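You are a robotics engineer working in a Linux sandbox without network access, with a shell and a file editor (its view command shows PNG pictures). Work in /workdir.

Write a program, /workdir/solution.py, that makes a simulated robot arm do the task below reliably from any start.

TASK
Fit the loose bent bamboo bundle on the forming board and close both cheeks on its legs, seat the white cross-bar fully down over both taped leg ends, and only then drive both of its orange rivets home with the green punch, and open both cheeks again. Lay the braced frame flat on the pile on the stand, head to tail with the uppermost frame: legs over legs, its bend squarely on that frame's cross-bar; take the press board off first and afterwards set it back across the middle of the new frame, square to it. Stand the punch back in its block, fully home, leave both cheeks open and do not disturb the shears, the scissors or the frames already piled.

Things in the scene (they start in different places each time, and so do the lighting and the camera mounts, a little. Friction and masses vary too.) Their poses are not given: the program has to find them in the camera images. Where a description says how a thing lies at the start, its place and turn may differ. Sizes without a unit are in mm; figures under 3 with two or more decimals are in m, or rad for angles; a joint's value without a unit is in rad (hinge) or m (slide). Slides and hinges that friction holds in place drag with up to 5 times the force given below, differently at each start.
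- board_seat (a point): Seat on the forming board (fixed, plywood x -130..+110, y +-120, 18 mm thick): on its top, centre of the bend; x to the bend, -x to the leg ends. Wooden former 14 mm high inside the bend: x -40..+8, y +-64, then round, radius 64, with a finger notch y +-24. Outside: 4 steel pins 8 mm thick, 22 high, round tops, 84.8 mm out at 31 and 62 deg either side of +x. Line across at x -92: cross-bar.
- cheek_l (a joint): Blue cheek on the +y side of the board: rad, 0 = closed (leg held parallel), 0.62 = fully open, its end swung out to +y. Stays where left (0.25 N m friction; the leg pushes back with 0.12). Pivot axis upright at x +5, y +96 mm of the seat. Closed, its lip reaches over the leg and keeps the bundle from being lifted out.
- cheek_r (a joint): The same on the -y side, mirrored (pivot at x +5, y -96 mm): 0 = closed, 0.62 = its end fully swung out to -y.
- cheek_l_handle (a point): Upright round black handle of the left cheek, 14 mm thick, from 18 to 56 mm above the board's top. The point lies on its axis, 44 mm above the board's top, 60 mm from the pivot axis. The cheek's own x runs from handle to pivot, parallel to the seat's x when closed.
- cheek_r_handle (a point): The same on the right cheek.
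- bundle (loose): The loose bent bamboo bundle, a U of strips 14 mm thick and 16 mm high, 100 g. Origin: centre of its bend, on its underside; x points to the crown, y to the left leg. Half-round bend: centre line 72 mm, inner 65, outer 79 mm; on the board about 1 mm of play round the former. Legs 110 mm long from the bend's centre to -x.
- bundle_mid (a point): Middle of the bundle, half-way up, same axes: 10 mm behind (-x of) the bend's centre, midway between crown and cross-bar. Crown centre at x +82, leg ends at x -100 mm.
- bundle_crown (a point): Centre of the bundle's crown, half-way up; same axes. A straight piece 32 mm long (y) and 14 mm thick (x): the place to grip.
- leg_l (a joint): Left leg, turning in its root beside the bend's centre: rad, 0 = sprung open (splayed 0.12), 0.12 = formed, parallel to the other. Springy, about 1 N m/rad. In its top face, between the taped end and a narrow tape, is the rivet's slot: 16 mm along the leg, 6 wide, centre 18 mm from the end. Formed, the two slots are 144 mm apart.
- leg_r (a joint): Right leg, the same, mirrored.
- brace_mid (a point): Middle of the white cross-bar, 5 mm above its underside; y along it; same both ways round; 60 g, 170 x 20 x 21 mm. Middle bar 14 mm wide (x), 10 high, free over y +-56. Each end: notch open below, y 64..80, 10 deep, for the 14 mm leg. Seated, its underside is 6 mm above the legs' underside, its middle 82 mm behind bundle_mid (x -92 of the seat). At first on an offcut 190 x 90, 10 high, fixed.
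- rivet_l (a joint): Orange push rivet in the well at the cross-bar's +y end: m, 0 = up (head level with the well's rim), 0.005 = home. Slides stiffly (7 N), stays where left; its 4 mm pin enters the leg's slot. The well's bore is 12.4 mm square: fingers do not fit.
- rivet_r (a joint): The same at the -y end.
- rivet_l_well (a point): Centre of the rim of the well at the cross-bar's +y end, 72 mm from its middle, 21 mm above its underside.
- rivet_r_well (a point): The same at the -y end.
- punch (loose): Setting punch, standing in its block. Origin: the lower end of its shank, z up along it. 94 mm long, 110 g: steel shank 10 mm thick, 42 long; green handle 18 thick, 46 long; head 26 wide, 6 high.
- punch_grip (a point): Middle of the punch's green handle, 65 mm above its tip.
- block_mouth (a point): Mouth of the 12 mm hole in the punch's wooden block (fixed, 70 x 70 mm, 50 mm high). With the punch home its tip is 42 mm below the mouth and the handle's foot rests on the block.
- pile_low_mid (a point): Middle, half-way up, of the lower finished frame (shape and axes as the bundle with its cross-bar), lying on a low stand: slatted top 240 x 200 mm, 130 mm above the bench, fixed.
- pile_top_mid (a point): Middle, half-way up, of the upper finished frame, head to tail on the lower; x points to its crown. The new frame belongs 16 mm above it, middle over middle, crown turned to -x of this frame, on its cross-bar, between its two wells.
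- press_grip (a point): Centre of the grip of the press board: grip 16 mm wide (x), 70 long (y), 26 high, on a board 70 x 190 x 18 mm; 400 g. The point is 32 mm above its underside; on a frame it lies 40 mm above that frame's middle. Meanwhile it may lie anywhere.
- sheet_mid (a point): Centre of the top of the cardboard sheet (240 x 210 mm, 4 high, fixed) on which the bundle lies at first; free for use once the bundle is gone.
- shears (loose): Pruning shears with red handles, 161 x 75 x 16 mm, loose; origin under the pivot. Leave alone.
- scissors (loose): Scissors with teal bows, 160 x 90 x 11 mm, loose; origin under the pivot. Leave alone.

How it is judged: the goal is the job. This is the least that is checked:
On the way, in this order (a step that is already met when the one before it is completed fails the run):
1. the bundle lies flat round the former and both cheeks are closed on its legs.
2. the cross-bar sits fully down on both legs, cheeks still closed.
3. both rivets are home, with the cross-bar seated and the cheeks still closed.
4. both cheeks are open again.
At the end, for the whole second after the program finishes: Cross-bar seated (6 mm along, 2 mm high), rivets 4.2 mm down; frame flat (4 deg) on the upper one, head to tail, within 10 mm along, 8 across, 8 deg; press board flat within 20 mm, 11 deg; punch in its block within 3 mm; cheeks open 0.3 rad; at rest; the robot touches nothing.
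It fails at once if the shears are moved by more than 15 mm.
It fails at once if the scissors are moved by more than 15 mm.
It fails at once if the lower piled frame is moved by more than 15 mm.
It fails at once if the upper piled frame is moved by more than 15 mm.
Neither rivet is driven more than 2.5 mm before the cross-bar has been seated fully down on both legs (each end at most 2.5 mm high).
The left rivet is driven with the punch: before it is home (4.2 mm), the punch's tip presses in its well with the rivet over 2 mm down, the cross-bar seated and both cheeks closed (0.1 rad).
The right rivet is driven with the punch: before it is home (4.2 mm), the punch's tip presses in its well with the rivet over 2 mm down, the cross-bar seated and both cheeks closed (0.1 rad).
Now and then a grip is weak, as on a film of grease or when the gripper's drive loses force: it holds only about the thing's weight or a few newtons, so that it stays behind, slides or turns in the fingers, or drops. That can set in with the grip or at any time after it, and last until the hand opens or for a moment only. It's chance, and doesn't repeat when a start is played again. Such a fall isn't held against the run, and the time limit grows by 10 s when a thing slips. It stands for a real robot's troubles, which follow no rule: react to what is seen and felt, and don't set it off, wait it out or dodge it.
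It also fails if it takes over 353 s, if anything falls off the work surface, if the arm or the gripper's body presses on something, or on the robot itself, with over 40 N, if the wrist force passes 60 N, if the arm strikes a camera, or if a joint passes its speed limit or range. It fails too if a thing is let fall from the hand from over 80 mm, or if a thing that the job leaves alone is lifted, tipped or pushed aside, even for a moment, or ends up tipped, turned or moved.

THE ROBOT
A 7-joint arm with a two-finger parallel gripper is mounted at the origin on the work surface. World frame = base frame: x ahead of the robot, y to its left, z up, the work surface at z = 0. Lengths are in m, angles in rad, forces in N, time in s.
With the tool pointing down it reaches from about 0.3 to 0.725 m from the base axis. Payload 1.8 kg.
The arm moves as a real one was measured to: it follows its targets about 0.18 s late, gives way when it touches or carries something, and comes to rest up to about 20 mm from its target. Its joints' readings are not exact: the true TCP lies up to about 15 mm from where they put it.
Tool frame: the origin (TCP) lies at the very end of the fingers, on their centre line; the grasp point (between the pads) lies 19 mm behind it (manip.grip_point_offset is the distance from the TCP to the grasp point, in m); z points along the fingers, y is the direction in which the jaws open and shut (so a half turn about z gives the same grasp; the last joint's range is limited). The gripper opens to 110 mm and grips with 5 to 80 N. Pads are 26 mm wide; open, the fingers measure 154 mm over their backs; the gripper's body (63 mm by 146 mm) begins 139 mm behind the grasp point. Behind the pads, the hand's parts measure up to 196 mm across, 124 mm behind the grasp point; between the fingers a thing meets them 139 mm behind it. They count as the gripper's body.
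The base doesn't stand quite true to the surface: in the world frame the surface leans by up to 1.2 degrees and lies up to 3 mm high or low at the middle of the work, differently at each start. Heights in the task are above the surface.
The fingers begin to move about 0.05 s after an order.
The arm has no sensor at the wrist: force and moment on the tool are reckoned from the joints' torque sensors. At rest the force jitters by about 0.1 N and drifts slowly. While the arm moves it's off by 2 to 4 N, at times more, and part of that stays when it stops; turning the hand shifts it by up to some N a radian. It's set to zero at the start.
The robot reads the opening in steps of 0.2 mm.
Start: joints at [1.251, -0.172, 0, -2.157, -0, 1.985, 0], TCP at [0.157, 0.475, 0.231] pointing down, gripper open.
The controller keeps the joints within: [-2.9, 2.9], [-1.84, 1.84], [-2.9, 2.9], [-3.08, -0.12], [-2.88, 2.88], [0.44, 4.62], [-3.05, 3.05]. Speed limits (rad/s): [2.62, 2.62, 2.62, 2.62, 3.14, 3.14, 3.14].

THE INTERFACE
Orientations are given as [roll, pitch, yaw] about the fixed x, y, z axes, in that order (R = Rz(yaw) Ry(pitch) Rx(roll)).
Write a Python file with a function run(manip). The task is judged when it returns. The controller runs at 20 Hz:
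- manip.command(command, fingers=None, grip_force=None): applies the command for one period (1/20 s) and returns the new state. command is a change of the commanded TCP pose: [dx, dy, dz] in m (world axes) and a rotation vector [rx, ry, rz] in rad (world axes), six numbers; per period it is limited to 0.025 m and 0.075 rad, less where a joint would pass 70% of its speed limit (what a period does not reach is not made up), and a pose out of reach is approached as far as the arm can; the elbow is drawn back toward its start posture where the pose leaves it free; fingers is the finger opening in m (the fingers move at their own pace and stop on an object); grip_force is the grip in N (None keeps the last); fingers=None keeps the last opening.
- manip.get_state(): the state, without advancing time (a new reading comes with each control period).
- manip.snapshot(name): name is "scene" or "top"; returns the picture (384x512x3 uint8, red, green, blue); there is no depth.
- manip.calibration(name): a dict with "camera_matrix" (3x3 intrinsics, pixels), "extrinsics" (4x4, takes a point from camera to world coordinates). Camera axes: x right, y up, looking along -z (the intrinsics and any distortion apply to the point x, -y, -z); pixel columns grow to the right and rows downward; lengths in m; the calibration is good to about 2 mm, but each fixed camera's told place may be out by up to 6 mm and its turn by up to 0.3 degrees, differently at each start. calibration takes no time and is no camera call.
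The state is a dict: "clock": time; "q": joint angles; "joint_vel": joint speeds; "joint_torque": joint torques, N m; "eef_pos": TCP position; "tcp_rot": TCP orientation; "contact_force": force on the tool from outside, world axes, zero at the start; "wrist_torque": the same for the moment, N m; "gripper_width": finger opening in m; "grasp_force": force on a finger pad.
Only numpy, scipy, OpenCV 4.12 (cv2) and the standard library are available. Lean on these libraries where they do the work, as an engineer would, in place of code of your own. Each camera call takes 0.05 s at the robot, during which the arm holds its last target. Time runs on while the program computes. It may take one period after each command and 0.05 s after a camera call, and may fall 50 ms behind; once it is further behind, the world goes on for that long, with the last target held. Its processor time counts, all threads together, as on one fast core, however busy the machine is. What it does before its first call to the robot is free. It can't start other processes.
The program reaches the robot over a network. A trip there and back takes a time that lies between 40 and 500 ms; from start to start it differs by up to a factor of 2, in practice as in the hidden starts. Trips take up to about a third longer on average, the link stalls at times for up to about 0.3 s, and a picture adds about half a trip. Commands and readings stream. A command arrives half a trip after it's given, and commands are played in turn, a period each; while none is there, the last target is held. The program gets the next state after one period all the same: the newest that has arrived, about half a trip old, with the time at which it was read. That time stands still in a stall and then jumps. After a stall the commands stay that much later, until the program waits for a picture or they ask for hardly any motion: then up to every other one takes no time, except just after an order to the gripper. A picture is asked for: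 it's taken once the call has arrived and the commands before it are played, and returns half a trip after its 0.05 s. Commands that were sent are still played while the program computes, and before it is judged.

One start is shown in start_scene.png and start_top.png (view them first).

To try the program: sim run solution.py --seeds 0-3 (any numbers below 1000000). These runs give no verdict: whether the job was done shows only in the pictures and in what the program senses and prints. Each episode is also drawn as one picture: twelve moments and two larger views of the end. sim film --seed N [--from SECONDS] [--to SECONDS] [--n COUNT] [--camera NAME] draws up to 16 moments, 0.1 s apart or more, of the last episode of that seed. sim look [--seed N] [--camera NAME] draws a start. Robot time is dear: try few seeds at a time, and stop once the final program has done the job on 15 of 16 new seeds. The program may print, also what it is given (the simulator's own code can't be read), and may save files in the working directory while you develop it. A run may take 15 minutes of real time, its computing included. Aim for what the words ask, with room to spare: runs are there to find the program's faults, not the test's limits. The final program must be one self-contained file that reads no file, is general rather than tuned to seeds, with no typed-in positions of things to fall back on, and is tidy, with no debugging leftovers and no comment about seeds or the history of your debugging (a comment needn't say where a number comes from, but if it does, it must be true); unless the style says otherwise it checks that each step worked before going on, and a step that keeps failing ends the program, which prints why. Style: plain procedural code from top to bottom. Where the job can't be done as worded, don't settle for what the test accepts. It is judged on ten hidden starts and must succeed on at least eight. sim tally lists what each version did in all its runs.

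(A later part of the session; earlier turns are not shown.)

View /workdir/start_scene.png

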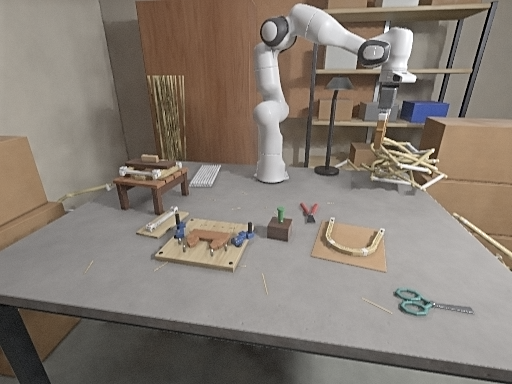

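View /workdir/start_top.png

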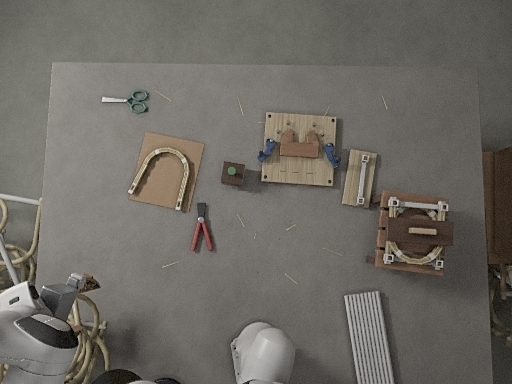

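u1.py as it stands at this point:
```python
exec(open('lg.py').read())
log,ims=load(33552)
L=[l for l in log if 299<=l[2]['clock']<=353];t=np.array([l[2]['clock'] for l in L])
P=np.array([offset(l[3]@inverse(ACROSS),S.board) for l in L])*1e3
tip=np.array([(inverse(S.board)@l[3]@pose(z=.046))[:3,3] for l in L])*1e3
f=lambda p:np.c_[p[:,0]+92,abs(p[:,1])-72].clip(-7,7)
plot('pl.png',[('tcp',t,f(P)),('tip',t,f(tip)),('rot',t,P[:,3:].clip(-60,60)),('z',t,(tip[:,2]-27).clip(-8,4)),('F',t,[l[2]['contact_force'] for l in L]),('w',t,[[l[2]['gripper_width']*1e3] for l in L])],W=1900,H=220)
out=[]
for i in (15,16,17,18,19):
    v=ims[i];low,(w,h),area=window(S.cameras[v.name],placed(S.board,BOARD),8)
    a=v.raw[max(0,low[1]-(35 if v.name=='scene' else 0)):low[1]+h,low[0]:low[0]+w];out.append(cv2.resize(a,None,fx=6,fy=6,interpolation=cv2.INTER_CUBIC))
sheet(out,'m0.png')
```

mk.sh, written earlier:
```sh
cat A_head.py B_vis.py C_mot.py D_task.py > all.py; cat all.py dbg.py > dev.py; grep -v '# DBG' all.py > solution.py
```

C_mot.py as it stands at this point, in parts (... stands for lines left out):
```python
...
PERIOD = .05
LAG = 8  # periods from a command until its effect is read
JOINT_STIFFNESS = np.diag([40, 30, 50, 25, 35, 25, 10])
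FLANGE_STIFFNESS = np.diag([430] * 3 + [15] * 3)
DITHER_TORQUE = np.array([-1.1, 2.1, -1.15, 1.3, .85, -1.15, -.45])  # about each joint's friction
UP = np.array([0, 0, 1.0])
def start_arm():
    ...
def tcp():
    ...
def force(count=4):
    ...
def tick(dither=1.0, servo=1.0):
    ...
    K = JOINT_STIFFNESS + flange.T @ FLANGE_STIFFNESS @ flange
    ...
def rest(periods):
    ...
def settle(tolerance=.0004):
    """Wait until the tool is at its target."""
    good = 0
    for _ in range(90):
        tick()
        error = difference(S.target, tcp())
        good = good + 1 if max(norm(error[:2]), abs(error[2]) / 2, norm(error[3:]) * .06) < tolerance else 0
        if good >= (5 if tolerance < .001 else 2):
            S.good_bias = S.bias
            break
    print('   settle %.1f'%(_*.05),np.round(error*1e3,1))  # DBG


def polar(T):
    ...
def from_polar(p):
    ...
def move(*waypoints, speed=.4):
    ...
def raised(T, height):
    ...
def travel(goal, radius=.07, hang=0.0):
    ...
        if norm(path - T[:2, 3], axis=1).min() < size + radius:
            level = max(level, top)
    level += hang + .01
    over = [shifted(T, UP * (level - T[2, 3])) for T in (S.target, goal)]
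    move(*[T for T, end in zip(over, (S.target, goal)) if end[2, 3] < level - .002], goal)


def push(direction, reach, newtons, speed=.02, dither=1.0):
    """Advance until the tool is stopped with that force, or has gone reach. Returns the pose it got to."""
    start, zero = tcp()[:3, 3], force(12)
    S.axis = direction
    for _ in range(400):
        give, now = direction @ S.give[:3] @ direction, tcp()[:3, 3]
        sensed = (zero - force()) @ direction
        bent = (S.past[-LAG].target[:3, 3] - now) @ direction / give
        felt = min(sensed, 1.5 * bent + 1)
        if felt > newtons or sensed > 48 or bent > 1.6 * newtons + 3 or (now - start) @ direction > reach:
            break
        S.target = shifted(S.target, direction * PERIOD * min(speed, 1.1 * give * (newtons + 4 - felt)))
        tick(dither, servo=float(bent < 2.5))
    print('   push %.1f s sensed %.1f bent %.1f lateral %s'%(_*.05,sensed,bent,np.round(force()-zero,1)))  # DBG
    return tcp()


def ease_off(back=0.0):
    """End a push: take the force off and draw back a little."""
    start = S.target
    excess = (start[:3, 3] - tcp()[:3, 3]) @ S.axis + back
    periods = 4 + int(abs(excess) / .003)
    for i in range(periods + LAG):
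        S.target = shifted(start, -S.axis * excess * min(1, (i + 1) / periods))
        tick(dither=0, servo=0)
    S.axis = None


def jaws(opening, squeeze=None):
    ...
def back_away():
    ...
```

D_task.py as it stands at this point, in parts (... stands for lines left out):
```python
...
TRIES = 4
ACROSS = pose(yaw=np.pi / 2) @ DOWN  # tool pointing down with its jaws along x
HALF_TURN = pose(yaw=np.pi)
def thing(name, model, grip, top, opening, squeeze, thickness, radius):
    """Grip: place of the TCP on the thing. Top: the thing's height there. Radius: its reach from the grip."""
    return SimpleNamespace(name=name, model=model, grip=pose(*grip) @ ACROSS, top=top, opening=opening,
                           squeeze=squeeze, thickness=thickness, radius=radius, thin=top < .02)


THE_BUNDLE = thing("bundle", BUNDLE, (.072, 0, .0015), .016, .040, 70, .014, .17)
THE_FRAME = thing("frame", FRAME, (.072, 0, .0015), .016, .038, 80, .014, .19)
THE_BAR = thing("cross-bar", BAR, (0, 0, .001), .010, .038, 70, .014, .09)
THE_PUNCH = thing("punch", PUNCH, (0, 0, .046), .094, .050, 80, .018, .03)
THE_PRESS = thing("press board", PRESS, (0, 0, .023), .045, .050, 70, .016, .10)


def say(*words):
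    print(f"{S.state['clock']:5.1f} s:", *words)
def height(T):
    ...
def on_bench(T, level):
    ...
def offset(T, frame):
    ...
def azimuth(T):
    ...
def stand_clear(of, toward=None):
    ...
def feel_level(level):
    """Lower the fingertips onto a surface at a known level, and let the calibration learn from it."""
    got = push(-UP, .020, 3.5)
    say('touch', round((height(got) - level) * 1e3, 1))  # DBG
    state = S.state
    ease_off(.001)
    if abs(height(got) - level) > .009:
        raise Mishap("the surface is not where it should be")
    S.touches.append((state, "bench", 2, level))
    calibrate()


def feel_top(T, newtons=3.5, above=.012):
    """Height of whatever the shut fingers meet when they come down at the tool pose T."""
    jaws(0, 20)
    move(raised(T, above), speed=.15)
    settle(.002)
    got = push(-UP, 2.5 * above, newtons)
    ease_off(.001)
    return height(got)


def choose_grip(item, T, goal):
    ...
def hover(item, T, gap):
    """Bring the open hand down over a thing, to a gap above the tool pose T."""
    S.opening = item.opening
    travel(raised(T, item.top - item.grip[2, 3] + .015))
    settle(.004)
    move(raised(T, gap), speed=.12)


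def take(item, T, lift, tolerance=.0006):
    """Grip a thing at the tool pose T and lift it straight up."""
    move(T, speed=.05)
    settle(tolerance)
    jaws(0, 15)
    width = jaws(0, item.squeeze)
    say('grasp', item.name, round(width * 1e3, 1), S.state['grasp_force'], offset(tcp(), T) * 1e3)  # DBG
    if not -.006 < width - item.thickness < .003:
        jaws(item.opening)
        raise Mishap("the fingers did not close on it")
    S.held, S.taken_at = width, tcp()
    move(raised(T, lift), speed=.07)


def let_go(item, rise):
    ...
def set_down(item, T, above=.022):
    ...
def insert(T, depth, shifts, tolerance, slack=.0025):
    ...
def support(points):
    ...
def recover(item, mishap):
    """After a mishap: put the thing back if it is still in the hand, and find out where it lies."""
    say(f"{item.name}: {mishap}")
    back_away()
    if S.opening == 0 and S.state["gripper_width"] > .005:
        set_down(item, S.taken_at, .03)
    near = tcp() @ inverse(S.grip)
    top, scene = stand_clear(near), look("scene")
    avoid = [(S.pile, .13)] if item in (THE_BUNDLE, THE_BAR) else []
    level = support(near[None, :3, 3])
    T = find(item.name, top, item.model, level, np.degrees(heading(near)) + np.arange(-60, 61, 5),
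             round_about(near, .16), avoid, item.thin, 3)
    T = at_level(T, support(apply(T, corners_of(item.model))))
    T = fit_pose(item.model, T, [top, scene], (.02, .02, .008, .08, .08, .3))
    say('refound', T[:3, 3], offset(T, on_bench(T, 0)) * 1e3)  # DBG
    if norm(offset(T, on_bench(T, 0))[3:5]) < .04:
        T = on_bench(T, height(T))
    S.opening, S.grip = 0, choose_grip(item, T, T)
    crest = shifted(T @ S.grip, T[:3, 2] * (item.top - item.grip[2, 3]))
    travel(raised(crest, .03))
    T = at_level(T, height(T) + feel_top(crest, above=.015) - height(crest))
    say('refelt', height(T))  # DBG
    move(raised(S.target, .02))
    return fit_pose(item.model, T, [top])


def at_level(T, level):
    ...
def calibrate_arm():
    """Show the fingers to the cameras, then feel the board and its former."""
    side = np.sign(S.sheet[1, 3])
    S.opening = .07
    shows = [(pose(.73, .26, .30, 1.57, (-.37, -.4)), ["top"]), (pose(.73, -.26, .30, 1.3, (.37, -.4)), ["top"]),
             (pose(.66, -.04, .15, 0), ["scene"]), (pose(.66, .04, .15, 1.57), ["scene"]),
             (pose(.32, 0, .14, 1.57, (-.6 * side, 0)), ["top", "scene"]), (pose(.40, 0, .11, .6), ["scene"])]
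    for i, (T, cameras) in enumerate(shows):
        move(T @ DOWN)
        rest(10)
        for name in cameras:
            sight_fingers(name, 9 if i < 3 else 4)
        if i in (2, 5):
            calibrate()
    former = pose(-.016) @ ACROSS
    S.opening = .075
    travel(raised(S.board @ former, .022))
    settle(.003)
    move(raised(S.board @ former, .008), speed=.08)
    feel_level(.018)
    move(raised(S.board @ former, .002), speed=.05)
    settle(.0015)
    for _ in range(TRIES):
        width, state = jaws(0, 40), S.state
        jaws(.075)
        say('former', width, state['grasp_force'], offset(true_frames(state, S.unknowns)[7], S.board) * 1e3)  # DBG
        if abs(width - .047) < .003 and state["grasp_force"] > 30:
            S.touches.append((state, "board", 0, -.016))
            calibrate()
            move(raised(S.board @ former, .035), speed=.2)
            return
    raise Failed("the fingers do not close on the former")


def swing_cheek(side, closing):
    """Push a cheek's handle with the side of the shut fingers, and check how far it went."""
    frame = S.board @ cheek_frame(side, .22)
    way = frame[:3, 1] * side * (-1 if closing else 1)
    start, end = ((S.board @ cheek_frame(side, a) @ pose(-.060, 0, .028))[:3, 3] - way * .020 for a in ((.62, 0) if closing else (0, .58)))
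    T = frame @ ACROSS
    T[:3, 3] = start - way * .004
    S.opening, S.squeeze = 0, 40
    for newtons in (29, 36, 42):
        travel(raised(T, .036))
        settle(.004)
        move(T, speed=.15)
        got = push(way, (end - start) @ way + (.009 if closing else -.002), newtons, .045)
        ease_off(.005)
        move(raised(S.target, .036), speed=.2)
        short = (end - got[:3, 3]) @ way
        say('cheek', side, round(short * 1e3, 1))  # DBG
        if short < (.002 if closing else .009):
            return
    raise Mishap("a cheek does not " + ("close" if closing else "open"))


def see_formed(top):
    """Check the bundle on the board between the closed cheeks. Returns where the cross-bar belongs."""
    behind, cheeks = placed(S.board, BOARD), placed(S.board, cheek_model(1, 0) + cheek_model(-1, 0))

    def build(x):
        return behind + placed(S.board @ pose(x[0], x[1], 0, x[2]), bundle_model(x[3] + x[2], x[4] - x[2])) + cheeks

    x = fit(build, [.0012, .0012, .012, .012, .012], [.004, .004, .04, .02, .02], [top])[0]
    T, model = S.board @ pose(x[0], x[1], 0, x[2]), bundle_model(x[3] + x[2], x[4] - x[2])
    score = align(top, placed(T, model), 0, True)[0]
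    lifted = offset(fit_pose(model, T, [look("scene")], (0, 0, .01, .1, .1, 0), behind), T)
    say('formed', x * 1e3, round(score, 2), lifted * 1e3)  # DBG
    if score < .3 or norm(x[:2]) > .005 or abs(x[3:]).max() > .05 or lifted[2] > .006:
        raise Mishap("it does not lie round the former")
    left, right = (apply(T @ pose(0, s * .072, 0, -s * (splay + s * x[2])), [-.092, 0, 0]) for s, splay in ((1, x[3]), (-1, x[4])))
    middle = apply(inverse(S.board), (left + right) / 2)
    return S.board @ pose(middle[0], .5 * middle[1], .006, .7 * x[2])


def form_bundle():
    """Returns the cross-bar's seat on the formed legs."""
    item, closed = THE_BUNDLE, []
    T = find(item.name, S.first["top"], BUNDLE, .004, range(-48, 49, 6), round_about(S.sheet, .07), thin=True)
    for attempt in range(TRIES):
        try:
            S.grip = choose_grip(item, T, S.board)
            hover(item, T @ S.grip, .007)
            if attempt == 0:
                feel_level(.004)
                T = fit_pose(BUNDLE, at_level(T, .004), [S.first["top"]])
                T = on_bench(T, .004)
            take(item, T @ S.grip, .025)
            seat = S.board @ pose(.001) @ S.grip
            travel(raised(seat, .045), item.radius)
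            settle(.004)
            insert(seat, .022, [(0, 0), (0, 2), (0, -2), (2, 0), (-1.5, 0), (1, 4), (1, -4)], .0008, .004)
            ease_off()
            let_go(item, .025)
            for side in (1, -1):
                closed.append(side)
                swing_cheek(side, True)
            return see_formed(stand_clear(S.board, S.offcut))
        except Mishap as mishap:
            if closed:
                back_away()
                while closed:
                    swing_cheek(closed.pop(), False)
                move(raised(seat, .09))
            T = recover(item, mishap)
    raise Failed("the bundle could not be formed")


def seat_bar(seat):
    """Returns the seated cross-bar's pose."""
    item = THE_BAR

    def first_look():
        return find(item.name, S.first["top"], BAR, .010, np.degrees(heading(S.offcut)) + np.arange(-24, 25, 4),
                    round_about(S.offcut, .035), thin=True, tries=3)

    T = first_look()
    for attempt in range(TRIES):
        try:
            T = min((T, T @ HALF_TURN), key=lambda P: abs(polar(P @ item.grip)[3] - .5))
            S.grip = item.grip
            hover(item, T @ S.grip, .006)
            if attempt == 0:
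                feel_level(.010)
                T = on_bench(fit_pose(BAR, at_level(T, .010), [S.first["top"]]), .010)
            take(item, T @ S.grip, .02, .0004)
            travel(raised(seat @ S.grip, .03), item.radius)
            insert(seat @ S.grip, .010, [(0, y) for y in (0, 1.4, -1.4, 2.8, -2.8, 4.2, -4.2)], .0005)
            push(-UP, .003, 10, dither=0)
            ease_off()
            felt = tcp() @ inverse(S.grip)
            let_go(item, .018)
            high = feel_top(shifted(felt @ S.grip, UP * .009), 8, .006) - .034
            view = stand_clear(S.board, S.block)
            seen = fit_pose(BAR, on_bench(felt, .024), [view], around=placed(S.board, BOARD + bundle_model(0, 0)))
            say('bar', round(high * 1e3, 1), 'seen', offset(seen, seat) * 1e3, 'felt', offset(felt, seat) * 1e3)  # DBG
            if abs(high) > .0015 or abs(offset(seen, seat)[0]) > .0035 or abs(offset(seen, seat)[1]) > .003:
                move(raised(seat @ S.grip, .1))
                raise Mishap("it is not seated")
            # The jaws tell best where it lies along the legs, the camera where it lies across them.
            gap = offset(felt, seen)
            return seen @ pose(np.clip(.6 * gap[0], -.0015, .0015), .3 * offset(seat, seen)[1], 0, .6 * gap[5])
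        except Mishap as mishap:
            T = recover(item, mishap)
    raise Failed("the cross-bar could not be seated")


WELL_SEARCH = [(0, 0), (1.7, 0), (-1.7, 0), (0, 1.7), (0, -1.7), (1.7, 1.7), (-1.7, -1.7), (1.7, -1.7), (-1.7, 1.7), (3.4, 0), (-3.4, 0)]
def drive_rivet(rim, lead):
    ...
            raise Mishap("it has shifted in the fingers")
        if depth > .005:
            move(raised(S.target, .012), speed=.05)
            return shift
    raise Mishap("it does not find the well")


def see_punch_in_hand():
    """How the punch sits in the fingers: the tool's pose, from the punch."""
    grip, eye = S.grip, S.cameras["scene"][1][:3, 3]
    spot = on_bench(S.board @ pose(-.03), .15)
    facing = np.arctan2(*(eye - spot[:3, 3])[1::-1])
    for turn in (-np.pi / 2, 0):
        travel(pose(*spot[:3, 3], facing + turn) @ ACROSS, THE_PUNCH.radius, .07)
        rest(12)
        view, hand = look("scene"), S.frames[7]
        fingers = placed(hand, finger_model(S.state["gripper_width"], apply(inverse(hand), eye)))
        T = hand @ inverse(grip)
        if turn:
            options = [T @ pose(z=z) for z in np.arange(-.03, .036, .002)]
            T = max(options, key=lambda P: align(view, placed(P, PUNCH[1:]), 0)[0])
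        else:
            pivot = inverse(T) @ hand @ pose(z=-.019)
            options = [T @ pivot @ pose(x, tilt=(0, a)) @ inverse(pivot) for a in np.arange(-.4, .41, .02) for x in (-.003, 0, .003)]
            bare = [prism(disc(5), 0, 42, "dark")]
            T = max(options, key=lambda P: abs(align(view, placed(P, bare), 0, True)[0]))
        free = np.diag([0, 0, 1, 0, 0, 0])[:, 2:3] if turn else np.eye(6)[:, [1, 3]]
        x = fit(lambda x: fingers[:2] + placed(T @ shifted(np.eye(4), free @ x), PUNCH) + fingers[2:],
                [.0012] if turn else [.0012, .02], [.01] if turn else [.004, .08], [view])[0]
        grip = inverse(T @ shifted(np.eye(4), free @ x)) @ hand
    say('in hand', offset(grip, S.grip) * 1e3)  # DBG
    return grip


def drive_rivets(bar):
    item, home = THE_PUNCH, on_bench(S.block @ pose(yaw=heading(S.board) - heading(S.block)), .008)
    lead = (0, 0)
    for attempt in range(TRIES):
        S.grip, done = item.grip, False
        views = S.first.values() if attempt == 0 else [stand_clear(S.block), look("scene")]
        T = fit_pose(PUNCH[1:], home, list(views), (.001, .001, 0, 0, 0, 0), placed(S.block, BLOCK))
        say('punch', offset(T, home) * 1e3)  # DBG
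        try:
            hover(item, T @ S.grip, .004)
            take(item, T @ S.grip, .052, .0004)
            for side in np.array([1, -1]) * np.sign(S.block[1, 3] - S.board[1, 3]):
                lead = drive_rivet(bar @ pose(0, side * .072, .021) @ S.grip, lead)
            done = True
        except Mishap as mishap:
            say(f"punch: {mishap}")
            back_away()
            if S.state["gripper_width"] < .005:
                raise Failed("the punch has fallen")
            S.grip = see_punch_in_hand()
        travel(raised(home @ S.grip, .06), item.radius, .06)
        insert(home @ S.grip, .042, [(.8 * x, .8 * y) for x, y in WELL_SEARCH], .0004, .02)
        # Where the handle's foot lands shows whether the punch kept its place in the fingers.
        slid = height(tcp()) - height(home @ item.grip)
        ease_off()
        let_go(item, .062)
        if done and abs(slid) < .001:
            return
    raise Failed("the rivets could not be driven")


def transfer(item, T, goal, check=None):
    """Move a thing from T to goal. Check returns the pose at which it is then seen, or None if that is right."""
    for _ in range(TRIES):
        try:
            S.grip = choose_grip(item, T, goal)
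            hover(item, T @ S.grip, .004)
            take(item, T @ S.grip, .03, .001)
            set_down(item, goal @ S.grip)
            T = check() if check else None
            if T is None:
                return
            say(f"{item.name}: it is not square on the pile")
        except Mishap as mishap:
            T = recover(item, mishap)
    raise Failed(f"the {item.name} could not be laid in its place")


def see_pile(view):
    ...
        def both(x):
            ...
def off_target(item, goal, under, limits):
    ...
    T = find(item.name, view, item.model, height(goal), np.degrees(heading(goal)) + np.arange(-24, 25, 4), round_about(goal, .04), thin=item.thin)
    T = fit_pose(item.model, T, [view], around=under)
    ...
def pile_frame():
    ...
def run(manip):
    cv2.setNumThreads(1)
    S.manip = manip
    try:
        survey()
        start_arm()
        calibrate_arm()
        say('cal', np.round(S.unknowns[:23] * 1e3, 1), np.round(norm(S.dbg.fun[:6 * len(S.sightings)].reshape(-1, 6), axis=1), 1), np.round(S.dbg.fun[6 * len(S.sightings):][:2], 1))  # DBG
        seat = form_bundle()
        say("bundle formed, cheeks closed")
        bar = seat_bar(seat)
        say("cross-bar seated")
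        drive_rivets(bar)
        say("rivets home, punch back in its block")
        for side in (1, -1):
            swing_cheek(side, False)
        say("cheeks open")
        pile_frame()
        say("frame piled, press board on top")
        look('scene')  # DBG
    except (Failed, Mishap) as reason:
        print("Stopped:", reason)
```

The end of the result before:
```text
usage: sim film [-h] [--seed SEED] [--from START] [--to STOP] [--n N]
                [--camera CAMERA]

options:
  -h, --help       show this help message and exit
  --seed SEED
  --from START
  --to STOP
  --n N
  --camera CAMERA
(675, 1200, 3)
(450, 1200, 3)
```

```bash
cd /workdir && export OMP_NUM_THREADS=1 OPENBLAS_NUM_THREADS=1; for t in 305.7 320.5 327.5 329.5 330.3 ; do sim film --seed 2 --from $t --to $(python3 -c "print($t+1)") --n 2 --camera scene; done; cat > u1.py <<'E'
exec(open('lg.py').read())
log,ims=load(33552)
out=[]
for i in (18,19):
    v=ims[i];T=log[v.n+3][3]
    print(offset(T,S.board)[:3]*1e3,offset(log[v.n+6][3],S.board)[:3]*1e3)
    m=placed(S.board@BAR_SEAT,BAR)+placed(T@inverse(THE_PUNCH.grip),PUNCH)
    out.append(overlay(v,m,12))
for n in range(3,8):
    a=cv2.imread(f'pics/part_{n}_2.png')[...,::-1]
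    for x in (0,600):out.append(cv2.resize(a[180:275,x+220:x+330],None,fx=4,fy=4,interpolation=cv2.INTER_CUBIC))
sheet(out,'m0.png')
E
python3 u1.py
```

View /workdir/m0.png

```text
picture: /workdir/pics/part_3_2.png
picture: /workdir/pics/part_4_2.png
picture: /workdir/pics/part_5_2.png
picture: /workdir/pics/part_6_2.png
picture: /workdir/pics/part_7_2.png
[-103.54   72.34   87.33] [-103.37   71.93   86.25]
[-95.42 -68.35  85.77] [-93.23 -69.76  84.47]
```

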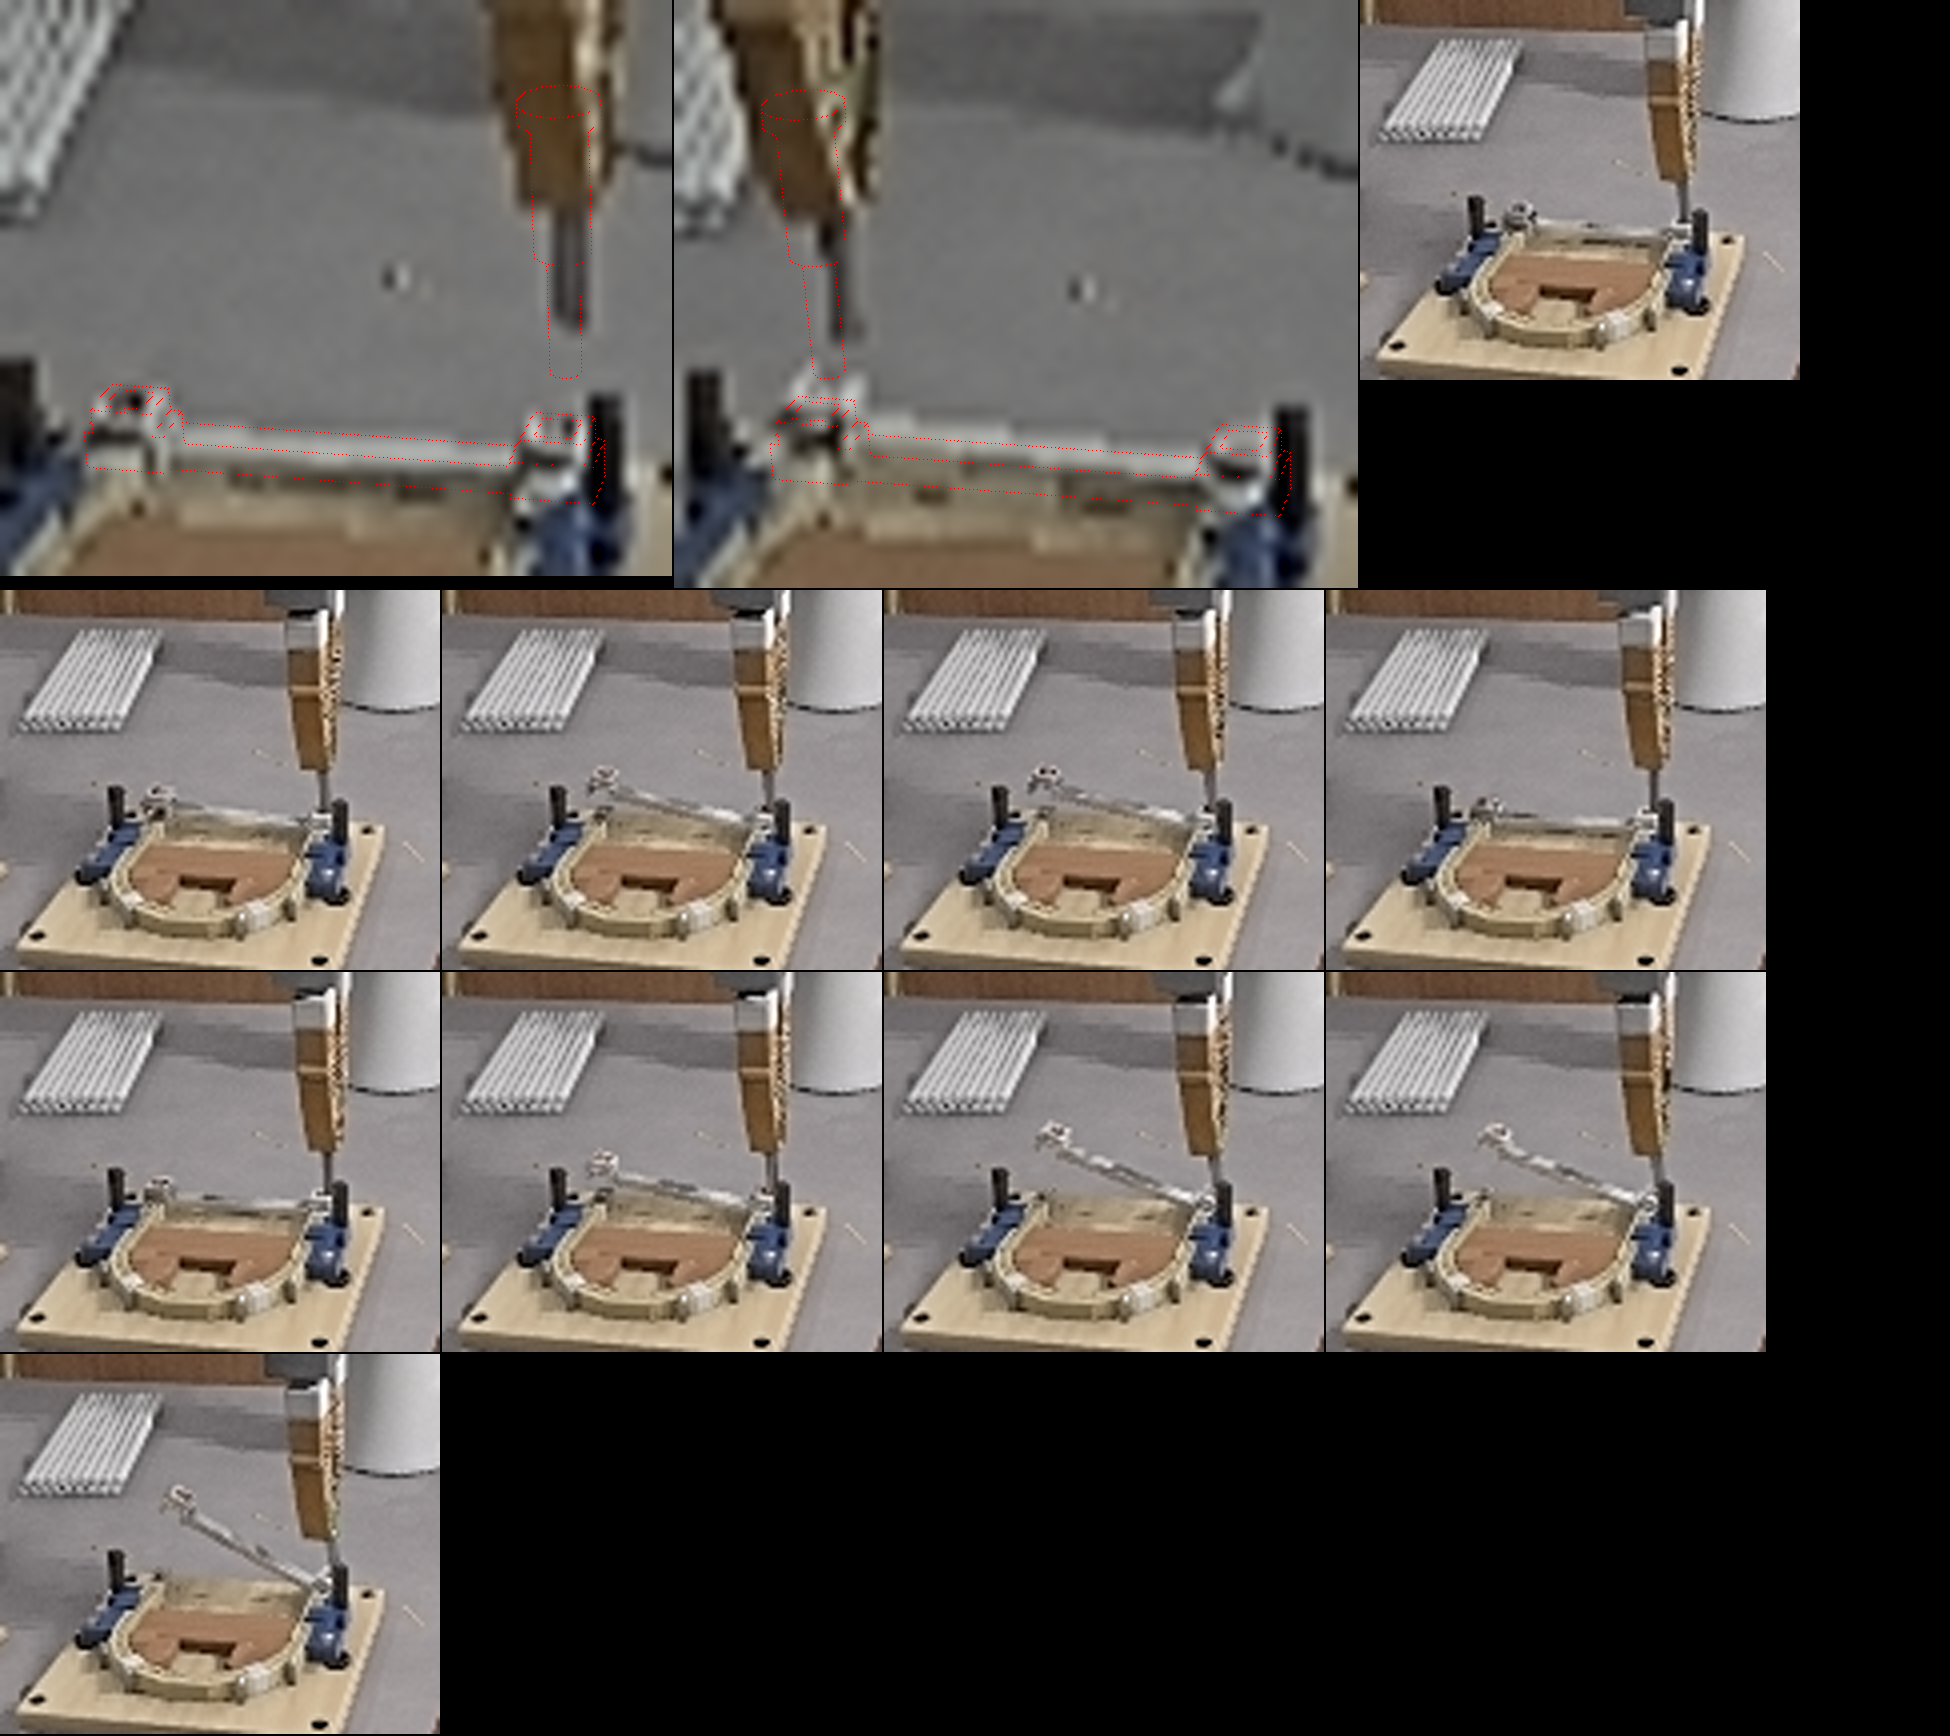

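```bash
cd /workdir && python3 - <<'E'
s=open('C_mot.py').read()
s=s.replace('''def push(direction, reach, newtons, speed=.02, dither=1.0):
    """Advance until the tool is stopped with that force, or has gone reach. Returns the pose it got to."""''','''def push(direction, reach, newtons, speed=.02, dither=1.0, steer=2.5):
    """Advance until the tool is stopped with that force, or has gone reach. Returns the pose it got to.

    The tool is steered along its line while the force is below steer; above that it may slide aside.
    """''')
s=s.replace("servo=float(bent < 2.5))","servo=float(abs(bent) < steer))")
s=s.replace('''    start = S.target
    excess =''','''    start, wound = S.target, S.bias - S.good_bias
    excess =''')
s=s.replace('''        S.target = shifted(start, -S.axis * excess * min(1, (i + 1) / periods))
''','''        share = min(1, (i + 1) / periods)
        S.target, S.bias = shifted(start, -S.axis * excess * share), S.good_bias + wound * (1 - share)
''')
s=s.replace('''            S.good_bias = S.bias
            break
''','''            break
''')
s=s.replace('''    start, zero = tcp()[:3, 3], force(12)
    S.axis = direction
''','''    start, zero = tcp()[:3, 3], force(12)
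    if S.axis is None:
        S.good_bias = S.bias
    S.axis = direction
''')
open('C_mot.py','w').write(s)

s=open('D_task.py').read()
s=s.replace('''THE_BAR = thing("cross-bar", BAR, (0, 0, .001), .010, .038, 70, .014, .09)''','''THE_BAR = thing("cross-bar", BAR, (0, 0, .001), .010, .046, 70, .014, .09)''')
s=s.replace('''    got = push(-UP, .020, 3.5)
''','''    settle(.002)
    got = push(-UP, .020, 3.5)
''')
s=s.replace('''def take(item''','''def pinch(T, opening, thickness):
    """Shut the jaws on a thing at the tool pose T, and open them again. Returns the state when they were centred on it."""
    move(T, speed=.05)
    settle(.0012)
    for _ in range(TRIES):
        width, state = jaws(0, 25), S.state
        jaws(opening)
        say('pinch', width * 1e3, state['grasp_force'], offset(true_frames(state, S.unknowns)[7], T) * 1e3)  # DBG
        if -.004 < width - thickness < .002 and state["grasp_force"] > 18:
            return state
    raise Mishap("the fingers do not close on it")


def centred(T, state):
    """T moved along the jaws until it is midway between them, as they were in that state."""
    hand = true_frames(state, S.unknowns)[7]
    return shifted(T, hand[:3, 1] * (hand[:3, 1] @ (hand[:3, 3] - T[:3, 3])))


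def take(item''')
a=s.index("    move(raised(S.board @ former, .002), speed=.05)");b=s.index("def swing_cheek")
s=s[:a]+'''    S.touches.append((pinch(raised(S.board @ former, .002), .075, .048), "board", 0, -.016))
    calibrate()
    move(raised(S.board @ former, .035), speed=.2)


'''+s[b:]
s=s.replace('''    settle(.003)
    move(raised(S.board @ former, .008), speed=.08)''','''    move(raised(S.board @ former, .008), speed=.08)''')
s=s.replace('''and check how far it went."""''','''and return how far short of its end it stopped."""''')
s=s.replace('''        if short < (.002 if closing else .009):
            return
''','''        if short < (.005 if closing else .009):
            return short
''')
s=s.replace('''Returns where the cross-bar belongs."""''','''Returns where on the board the cross-bar belongs."""''')
s=s.replace("return S.board @ pose(middle[0], .5 * middle[1], .006, .7 * x[2])","return pose(middle[0], .5 * middle[1], .006, .7 * x[2])")
s=s.replace('''def form_bundle():
    """Returns the cross-bar's seat on the formed legs."""''','''def fit_round_former():
    """Rest the bundle on the former short of its place, slide it forward until the pins centre it, and lower it."""
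    def hand(x, y, z):
        return S.board @ pose(x, y, z) @ S.grip

    travel(hand(-.012, 0, .045), THE_BUNDLE.radius)
    settle(.005)
    insert(hand(-.012, 0, .014), .008, [(0, 0), (-3, 4), (-3, -4)], .002)
    ease_off(.001)
    y = offset(S.target @ inverse(S.grip), S.board)[1]
    for _ in range(3):
        got = offset(push(S.board[:3, 0], .024, 10, steer=0) @ inverse(S.grip), S.board)
        ease_off(.001)
        say('pins', got * 1e3)  # DBG
        slid = got[1] - y
        y = got[1] + np.clip(.5 * slid, -.001, .001)
        if abs(slid) < .0015 and got[0] > -.002:
            break
        move(hand(got[0] - .004, y, .015), speed=.05)
        settle(.001)
    insert(hand(got[0] - .001, y, 0), .013, [(0, 0), (0, 1.4), (0, -1.4), (-1.4, 0), (0, 2.8), (0, -2.8)], .0008, .004)
    ease_off()


def form_bundle():
    """Returns the cross-bar's seat, from the board, and how far to the left the arm finds things on the board."""''')
a=s.index("            seat = S.board @ pose(.001) @ S.grip");b=s.index("        except Mishap as mishap:\n            if closed")
s=s[:a]+'''            fit_round_former()
            let_go(item, .025)
            short = []
            for side in (1, -1):
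                closed.append(side)
                short.append(swing_cheek(side, True))
            if np.mean(short) > .002:
                raise Mishap("the cheeks do not close fully")
            return see_formed(stand_clear(S.board, S.offcut)), (short[0] - short[1]) / 2
'''+s[b:]
s=s.replace("move(raised(seat, .09))","move(raised(S.board @ S.grip, .09))")
a=s.index("def seat_bar");b=s.index("def see_punch_in_hand")
s=s[:a]+'''def seat_bar(place, aside):
    """Returns the seated cross-bar's pose, as the arm finds it."""
    item, well = THE_BAR, pose(0, .072, .0155) @ DOWN
    T = find(item.name, S.first["top"], BAR, .010, np.degrees(heading(S.offcut)) + np.arange(-24, 25, 4),
             round_about(S.offcut, .035), thin=True, tries=3)
    for attempt in range(TRIES):
        try:
            T = min((T, T @ HALF_TURN), key=lambda P: abs(polar(P @ item.grip)[3] - 1.1))
            S.grip = item.grip
            hover(item, T @ well, .002)
            if attempt == 0:
                feel_level(.020)  # one finger lands on the middle bar
                T = on_bench(fit_pose(BAR, at_level(T, .010), [S.first["top"]]), .010)
            # A pinch on one well fixes the cross-bar lengthwise, the grip on its middle crosswise.
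            T = centred(T @ well, pinch(T @ well, item.opening, .020)) @ inverse(well)
            move(raised(T @ well, .018), raised(T @ S.grip, .033))
            settle(.004)
            take(item, T @ S.grip, .02, .0004)
            seat = S.board @ pose(y=aside) @ place
            travel(raised(seat @ S.grip, .03), item.radius)
            insert(seat @ S.grip, .010, [(0, y) for y in (0, 1.4, -1.4, 2.8, -2.8, 4.2, -4.2)], .0005)
            push(-UP, .003, 10, dither=0)
            ease_off()
            felt = on_bench(tcp() @ inverse(S.grip), .024)
            let_go(item, .018)
            high = feel_top(shifted(felt @ S.grip, UP * .009), 8, .006) - .034
            view = stand_clear(S.board, S.block)
            seen = fit_pose(BAR, S.board @ place, [view], around=placed(S.board, BOARD + bundle_model(0, 0)))
            error = offset(seen, S.board @ place)
            say('bar', round(high * 1e3, 1), 'seen', error * 1e3, 'felt', offset(felt, seat) * 1e3, 'aside', aside * 1e3)  # DBG
            if abs(high) > .0015 or abs(error[0]) > .0035 or abs(error[1]) > .003:
                move(raised(seat @ S.grip, .1))
                raise Mishap("it is not seated")
            # The hand knows best where it left the cross-bar, unless that slid in the fingers.
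            return felt if abs(offset(felt, seat)[1] - error[1]) < .0025 else seat @ shifted(np.eye(4), error)
        except Mishap as mishap:
            T = recover(item, mishap)
    raise Failed("the cross-bar could not be seated")


# Shifts in mm along the legs and outward. Pressing on a well's outer rim would tip the cross-bar, so inward comes first.
SEARCH = [(0, 0), (1.8, 0), (-1.8, 0), (0, -1.7), (1.8, -1.7), (-1.8, -1.7), (3.6, 0), (-3.6, 0), (0, 1.5), (1.8, 1.5), (-1.8, 1.5)]


def drive_rivet(rim, side, lead):
    """Press a rivet home; rim is the tool pose with the punch's tip on its well. Returns the shift that found the bore."""
    travel(raised(rim, .015), THE_PUNCH.radius, .046)
    for shift in np.multiply(SEARCH, [1, side]) + lead:
        move(raised(shifted(rim, S.board[:3, :2] @ shift * MM), .002), speed=.05)
        settle(.0003)
        look('scene')  # DBG
        first = push(-UP, .008, 2.5, .008)
        if abs(height(first) - height(rim)) > .0025:
            raise Mishap("it has shifted in the fingers")
        got = push(-UP, .0048, 38, .035, dither=0, steer=np.inf)
        rest(LAG)
        say('   loaded', offset(tcp(), S.board)[:3] * 1e3 - offset(rim, S.board)[:3] * 1e3, force())  # DBG
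        look('scene')  # DBG
        ease_off()
        depth = height(first) - height(tcp())
        say('rivet', shift, offset(first, S.board)[:3] * 1e3 - offset(rim, S.board)[:3] * 1e3, offset(tcp(), S.board)[:3] * 1e3 - offset(rim, S.board)[:3] * 1e3, round(depth * 1e3, 1))  # DBG
        if depth > .0062:
            raise Mishap("it has slid in the fingers")
        if depth > .0043:
            move(raised(S.target, .012), speed=.05)
            return shift
    raise Mishap("it does not find the well")


'''+s[b:]
a=s.index("def drive_rivets");b=s.index("def transfer")
s=s[:a]+'''def drive_rivets(bar):
    item, lead = THE_PUNCH, (0, 0)
    home = on_bench(S.block @ pose(yaw=heading(S.board) - heading(S.block)), .008)
    grip = pose(z=.046) @ DOWN  # jaws along the cross-bar, so that the tip cannot swing outward
    for _ in range(TRIES):
        S.grip, done = grip, False
        hover(item, home @ item.grip, .004)
        home = centred(home, pinch(home @ item.grip, item.opening, item.thickness))
        move(home @ grip)
        try:
            take(item, home @ grip, .052, .0004)
            home = on_bench(S.taken_at @ inverse(grip), .008)
            for side in np.array([1, -1]) * np.sign(S.block[1, 3] - S.board[1, 3]):
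                lead = drive_rivet(bar @ pose(0, side * .072, .021) @ grip, side, lead)
            done = True
            see_punch_in_hand()  # DBG
        except Mishap as mishap:
            say(f"punch: {mishap}")
            back_away()
            if S.state["gripper_width"] < .005:
                raise Failed("the punch has fallen")
            S.grip = see_punch_in_hand()
        travel(raised(home @ S.grip, .06), item.radius, .06)
        insert(home @ S.grip, .042, [(.8 * x, .8 * y) for x, y in SEARCH], .0004, .02)
        # Where the handle's foot lands shows whether the punch kept its place in the fingers.
        slid = height(tcp()) - height(S.taken_at)
        say('slid', slid * 1e3)  # DBG
        ease_off()
        let_go(item, .062)
        if done and slid > -.003:
            return
    raise Failed("the rivets could not be driven")


'''+s[b:]
s=s.replace("        seat = form_bundle()\n","        place, aside = form_bundle()\n").replace("bar = seat_bar(seat)","bar = seat_bar(place, aside)")
s=s.replace('''    T = fit_pose(item.model, T, [top, scene], (.02, .02, .008, .08, .08, .3))''','''    long_y, long_x = np.ptp(corners_of(item.model), axis=0)[1::-1] > .1
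    T = fit_pose(item.model, T, [top, scene], (.02, .02, .008, .08 * long_y, .08 * long_x, .3))''')
open('D_task.py','w').write(s)
E
sh mk.sh; time sim run dev.py --seeds 1-2
```

```text
seed 1: ran (129.79 s, 3.85 s of it while the program computed)
  peaks (forces smoothed over 0.04 s; joint_speed as a share of its limit): {'wrist_N': 32.83, 'joint_speed': 0.49}
  printed:
    log 34993
    punch [0.72] forming board [0.9] pile [0.58] sheet [0.93] offcut [0.79]    settle 0.8 [ 1.4 -0.2  1.5 -0.8 -0.5 -1.5]
       push 0.8 s sensed 3.7 bent 1.8 lateral [-1.1  0.6  3.7]
     22.8 s: touch 3.8
       settle 0.1 [-0.2  1.   1.5 -3.1  1.7  1.4]
     25.3 s: pinch 45.824 25.008415393531322 [ 0.67  2.48  1.06 -7.61  1.56 -3.46]
     25.9 s: cal [  2.5   9.7  -3.2   6.8  15.1 -12.6  -3.5  -0.5  -0.3   0.4  -1.3   3.5  -0.7   0.6  -2.7  -2.   -5.6  -8.4   1.5   0.9  -0.3   1.1   0.7] [5.7 1.6 2.4 1.7 1.5 1.2 2.7 1.9 3.5 1.8 1.1] [0.9 0.4]
    bundle [0.86]    settle 0.6 [  3.1  -0.1   1.3   6.8  -6.9 -13.2]
       settle 0.5 [ 0.7 -1.7 -2.8 -1.5  2.3 -2.9]
       push 1.3 s sensed 3.9 bent 3.7 lateral [-1.8 -0.   3.9]
     33.7 s: touch 1.5
       settle 2.2 [-0.2  0.4 -0.   0.7  0.2  1. ]
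     38.4 s: grasp bundle 11.6 67.66035245032981 [-0.03 -0.27  0.01  0.42  0.73  0.29]
       settle 0.8 [ 4.4 -0.2  1.5  2.8 -9.4 -1.9]
       settle 0.6 [ 1.2 -0.1 -1.6  3.5 -3.8  7.9]
       push 1.6 s sensed 5.0 bent 5.0 lateral [-0.8 -0.6  5. ]
     44.9 s: insert (0, 0) [ 0.11  0.23 -1.6 ]
       push 3.0 s sensed 10.2 bent 12.1 lateral [-10.2   0.9  -2.2]
     50.1 s: pins [ 0.99  1.44 13.02 -0.95 23.98 -2.28]
       settle 2.1 [-0.5 -0.1  1.2 -0.5 -4.9  0.3]
       push 2.1 s sensed 5.1 bent 6.1 lateral [-1.6 -0.3  5.1]
     54.7 s: insert (0, 0) [-1.67  0.43 -1.7 ]
       settle 0.4 [ -2.9  -2.1  -5.2 -14.3  -1.3   6.4]
       push 3.2 s sensed 29.3 bent 29.4 lateral [ 4.2 29.3 -0.1]
     68.2 s: cheek 1 -1.6
       settle 0.7 [ 2.8 -2.1 -1.1 -7.  -1.8  2.6]
       push 3.2 s sensed 29.7 bent 29.4 lateral [  0.2 -30.1  -0.8]
     77.6 s: cheek -1 2.6
     79.7 s: formed [ 2.2   0.11  3.55 -7.13 -5.95] 0.71 [-0.    0.   -1.16  1.67 19.   -0.  ]
     79.7 s: bundle formed, cheeks closed
    cross-bar [0.67 0.62 0.44]    settle 0.4 [  2.1   1.2  -3.3   4.8  -7.8 -22.8]
       settle 0.5 [ -0.3   1.2  -2.4   5.3  -2.1 -11. ]
       push 1.2 s sensed 3.9 bent 1.8 lateral [-1.4  1.3  3.9]
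     88.0 s: touch -2.4
       settle 1.4 [-0.9  0.7  0.4  1.1  0.  -2. ]
     92.0 s: pinch 17.005 25.485793333500624 [ 0.21 -0.97  0.23 -0.18  0.98 -1.08]
       settle 1.2 [-3.   1.5  0.9 -1.6  4.2  6.7]
       settle 1.9 [-0.1 -0.   0.3  0.9  1.7 -0. ]
     99.5 s: grasp cross-bar 10.9 70.00399790562369 [ 0.45  0.21  0.79 -1.18  0.52 -0.29]
       settle 2.9 [-0.3  0.1  0.1  0.  -0.5  0.8]
       push 1.6 s sensed 5.2 bent 3.8 lateral [-0.1 -1.1  5.2]
    108.2 s: insert (0, 0) [-0.88 -0.13 -0.51]
       push 1.1 s sensed 10.1 bent 13.3 lateral [-2.7  2.5 10.1]
       settle 0.2 [-0.7 -0.4 -1.7  1.1  0.6 -1. ]
       push 1.2 s sensed 8.2 bent 7.2 lateral [-3.7  0.9  8.2]
    118.0 s: bar -0.0 seen [-1.21 -0.36 -0.    0.   -0.   -7.47] felt [-0.57 -0.06 -0.   -0.   -0.   -0.65] aside -2.087078101450893
    118.0 s: cross-bar seated
       settle 0.5 [  2.5   2.7  -0.2   9.  -17.9  -8. ]
       settle 0.8 [ 0.8  0.5 -1.3  3.5  1.8 -3.5]
    124.6 s: pinch 21.301 24.999978840351105 [ 0.16  0.47  0.12 -5.37 -1.03 -2.52]
    125.8 s: pinch 21.301 24.999963082373142 [ 0.93  0.18  0.15 -5.01 -0.15 -3.35]
    127.1 s: pinch 21.301 24.999943301081657 [ 1.31  0.02  0.19 -4.37  1.42 -3.27]
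    128.3 s: pinch 21.301 24.999938271939754 [ 1.6  -0.09  0.21 -4.02  2.36 -3.34]
    Stopped: the fingers do not close on it
seed 2: ran (128.38 s, 3.87 s of it while the program computed)
  peaks (forces smoothed over 0.04 s; joint_speed as a share of its limit): {'wrist_N': 34.48, 'joint_speed': 0.46}
  printed:
    log 33552
    punch [0.83] forming board [0.89] pile [0.72] sheet [0.86] offcut [0.79]    settle 0.9 [ 1.3  1.1  1.5  4.2 -0.7  1. ]
       push 1.0 s sensed 3.8 bent 2.0 lateral [-2.  -0.5  3.8]
     22.8 s: touch 2.6
       settle 0.1 [-0.9 -0.6  1.2 -3.5  5.3 -3.9]
     25.3 s: pinch 45.824 24.97358995489776 [ 0.19  0.95  1.13 -0.19  2.27 -3.81]
     26.0 s: cal [-1.5  2.1  3.9 -0.8  8.  -4.9 -1.2  0.4 -1.1  1.3 -6.6  0.5  0.1 -1.3 -1.  -5.2 -0.4  0.1  2.2  1.5  6.3 -0.8  1. ] [1.8 1.3 2.1 3.3 1.4 1.7 1.9 1.9 2.6 1.3 3.1] [0.6 0.2]
    bundle [0.82]    settle 0.6 [ 0.6  2.4  2.2  6.6 -1.8 -1.9]
       settle 0.6 [ 0.5  1.5 -1.   5.   1.8  3.4]
       push 1.2 s sensed 3.7 bent 4.3 lateral [-1.   0.9  3.7]
     31.9 s: touch 3.0
       settle 1.8 [-0.2 -0.1  0.2 -0.2 -0.3  0.1]
     36.1 s: grasp bundle 11.5 68.44687046483159 [ 0.72 -0.49 -0.15 -1.01  1.28 -1.9 ]
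       settle 0.8 [  3.9   1.6   2.6   0.2 -13.    3.5]
       settle 0.7 [ 1.5 -0.6 -1.  -5.3 -2.1 -1.9]
       push 1.2 s sensed 7.0 bent 2.9 lateral [-0.9 -0.   7. ]
     42.7 s: insert (0, 0) [-0.35 -0.11  0.75]
       push 3.2 s sensed 10.2 bent 13.2 lateral [-10.2   0.3  -5. ]
     48.2 s: pins [ 1.95 -5.16 15.78 -0.04 23.17 17.08]
       settle 0.8 [-0.9 -0.1  1.  -1.5 -4.5  2.2]
       push 2.3 s sensed 10.2 bent 10.6 lateral [-10.1   0.5   4. ]
     53.0 s: pins [ 1.6  -6.24 15.82  4.73 27.54 -3.13]
       settle 0.4 [ 0.4 -0.7  0.9 -3.1 -5.1  3.3]
       push 1.7 s sensed 5.5 bent 2.7 lateral [-2.2  0.6  5.5]
     55.5 s: insert (0, 0) [-0.77  0.58  0.78]
       settle 0.3 [ -3.   -1.7  -6.2  -2.1 -10.8  -3.8]
       push 3.0 s sensed 29.9 bent 29.2 lateral [ 4.4 29.7 -0.3]
     65.9 s: cheek 1 -2.6
       settle 0.6 [ 2.  -2.9 -1.2 -5.7 -4.4 12.5]
       push 3.4 s sensed 29.1 bent 31.2 lateral [  3.3 -29.    0.3]
     75.4 s: cheek -1 1.5
     77.8 s: formed [ 1.47  0.04 34.07  0.52 -5.84] 0.71 [-0.    0.   -0.91  1.96 -9.14 -0.  ]
     77.8 s: bundle formed, cheeks closed
    cross-bar [0.78 0.78 0.38]    settle 0.2 [ -1.3   3.2   0.6   9.2  -7.4 -10.4]
       settle 2.1 [-1.2  1.4  1.   4.3  1.3 -1.7]
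       push 1.3 s sensed 3.5 bent 3.7 lateral [-1.7  0.6  3.5]
     87.7 s: touch -0.2
       settle 0.2 [-0.8 -0.5  1.9 -1.5  2.7  1.3]
     90.6 s: pinch 17.183999999999997 27.953645267989486 [-0.68 -1.24  0.7   3.26 -1.99  1.15]
       settle 1.0 [ -3.6  -0.7   1.1 -13.3   6.5  13.1]
       settle 1.8 [-0.2  0.2  0.1  1.8  2.3  0.2]
     97.8 s: grasp cross-bar 10.9 70.18991687640664 [ 0.77  0.5   0.18 -2.94  1.66 -0.13]
       settle 3.0 [-0.3  0.1  0.1  0.4 -0.2  0.2]
       push 1.7 s sensed 5.7 bent 3.7 lateral [-0.2  1.5  5.7]
    107.1 s: insert (0, 0) [-1.57 -0.08 -1.09]
       push 1.2 s sensed 10.2 bent 13.9 lateral [-1.6  1.7 10.2]
       settle 0.4 [-0.7 -0.8 -0.6 -2.8 -5.2 -0.3]
       push 1.5 s sensed 8.0 bent 9.1 lateral [-3.9  2.9  8. ]
    117.4 s: bar -0.7 seen [-1.94  0.57  0.   -0.   -0.    5.81] felt [-1.24  0.05 -0.    0.   -0.   -2.03] aside -2.035753890190312
    117.4 s: cross-bar seated
       settle 0.7 [ 3.   2.  -2.5  4.  -1.4 -9.2]
       settle 0.3 [ 0.6 -0.5 -0.9  1.6 -3.9  2.1]
    123.4 s: pinch 21.301 24.999912790954113 [ 1.46  0.94 -0.1  -0.29  1.07  2.42]
    124.6 s: pinch 21.301 24.999964688904583 [2.67 0.58 0.02 0.87 4.99 2.24]
    125.9 s: pinch 21.301 24.99997605686076 [3.25 0.4  0.08 1.57 7.37 1.72]
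    127.0 s: pinch 21.301 25.000001268927008 [3.26 0.36 0.13 1.72 7.57 0.53]
    Stopped: the fingers do not close on it
seed 1 drawn, picture: /workdir/pics/film_33_1.png
seed 2 drawn, picture: /workdir/pics/film_33_2.png
2 run

real	4m46.443s
user	0m0.035s
sys	0m0.019s
```

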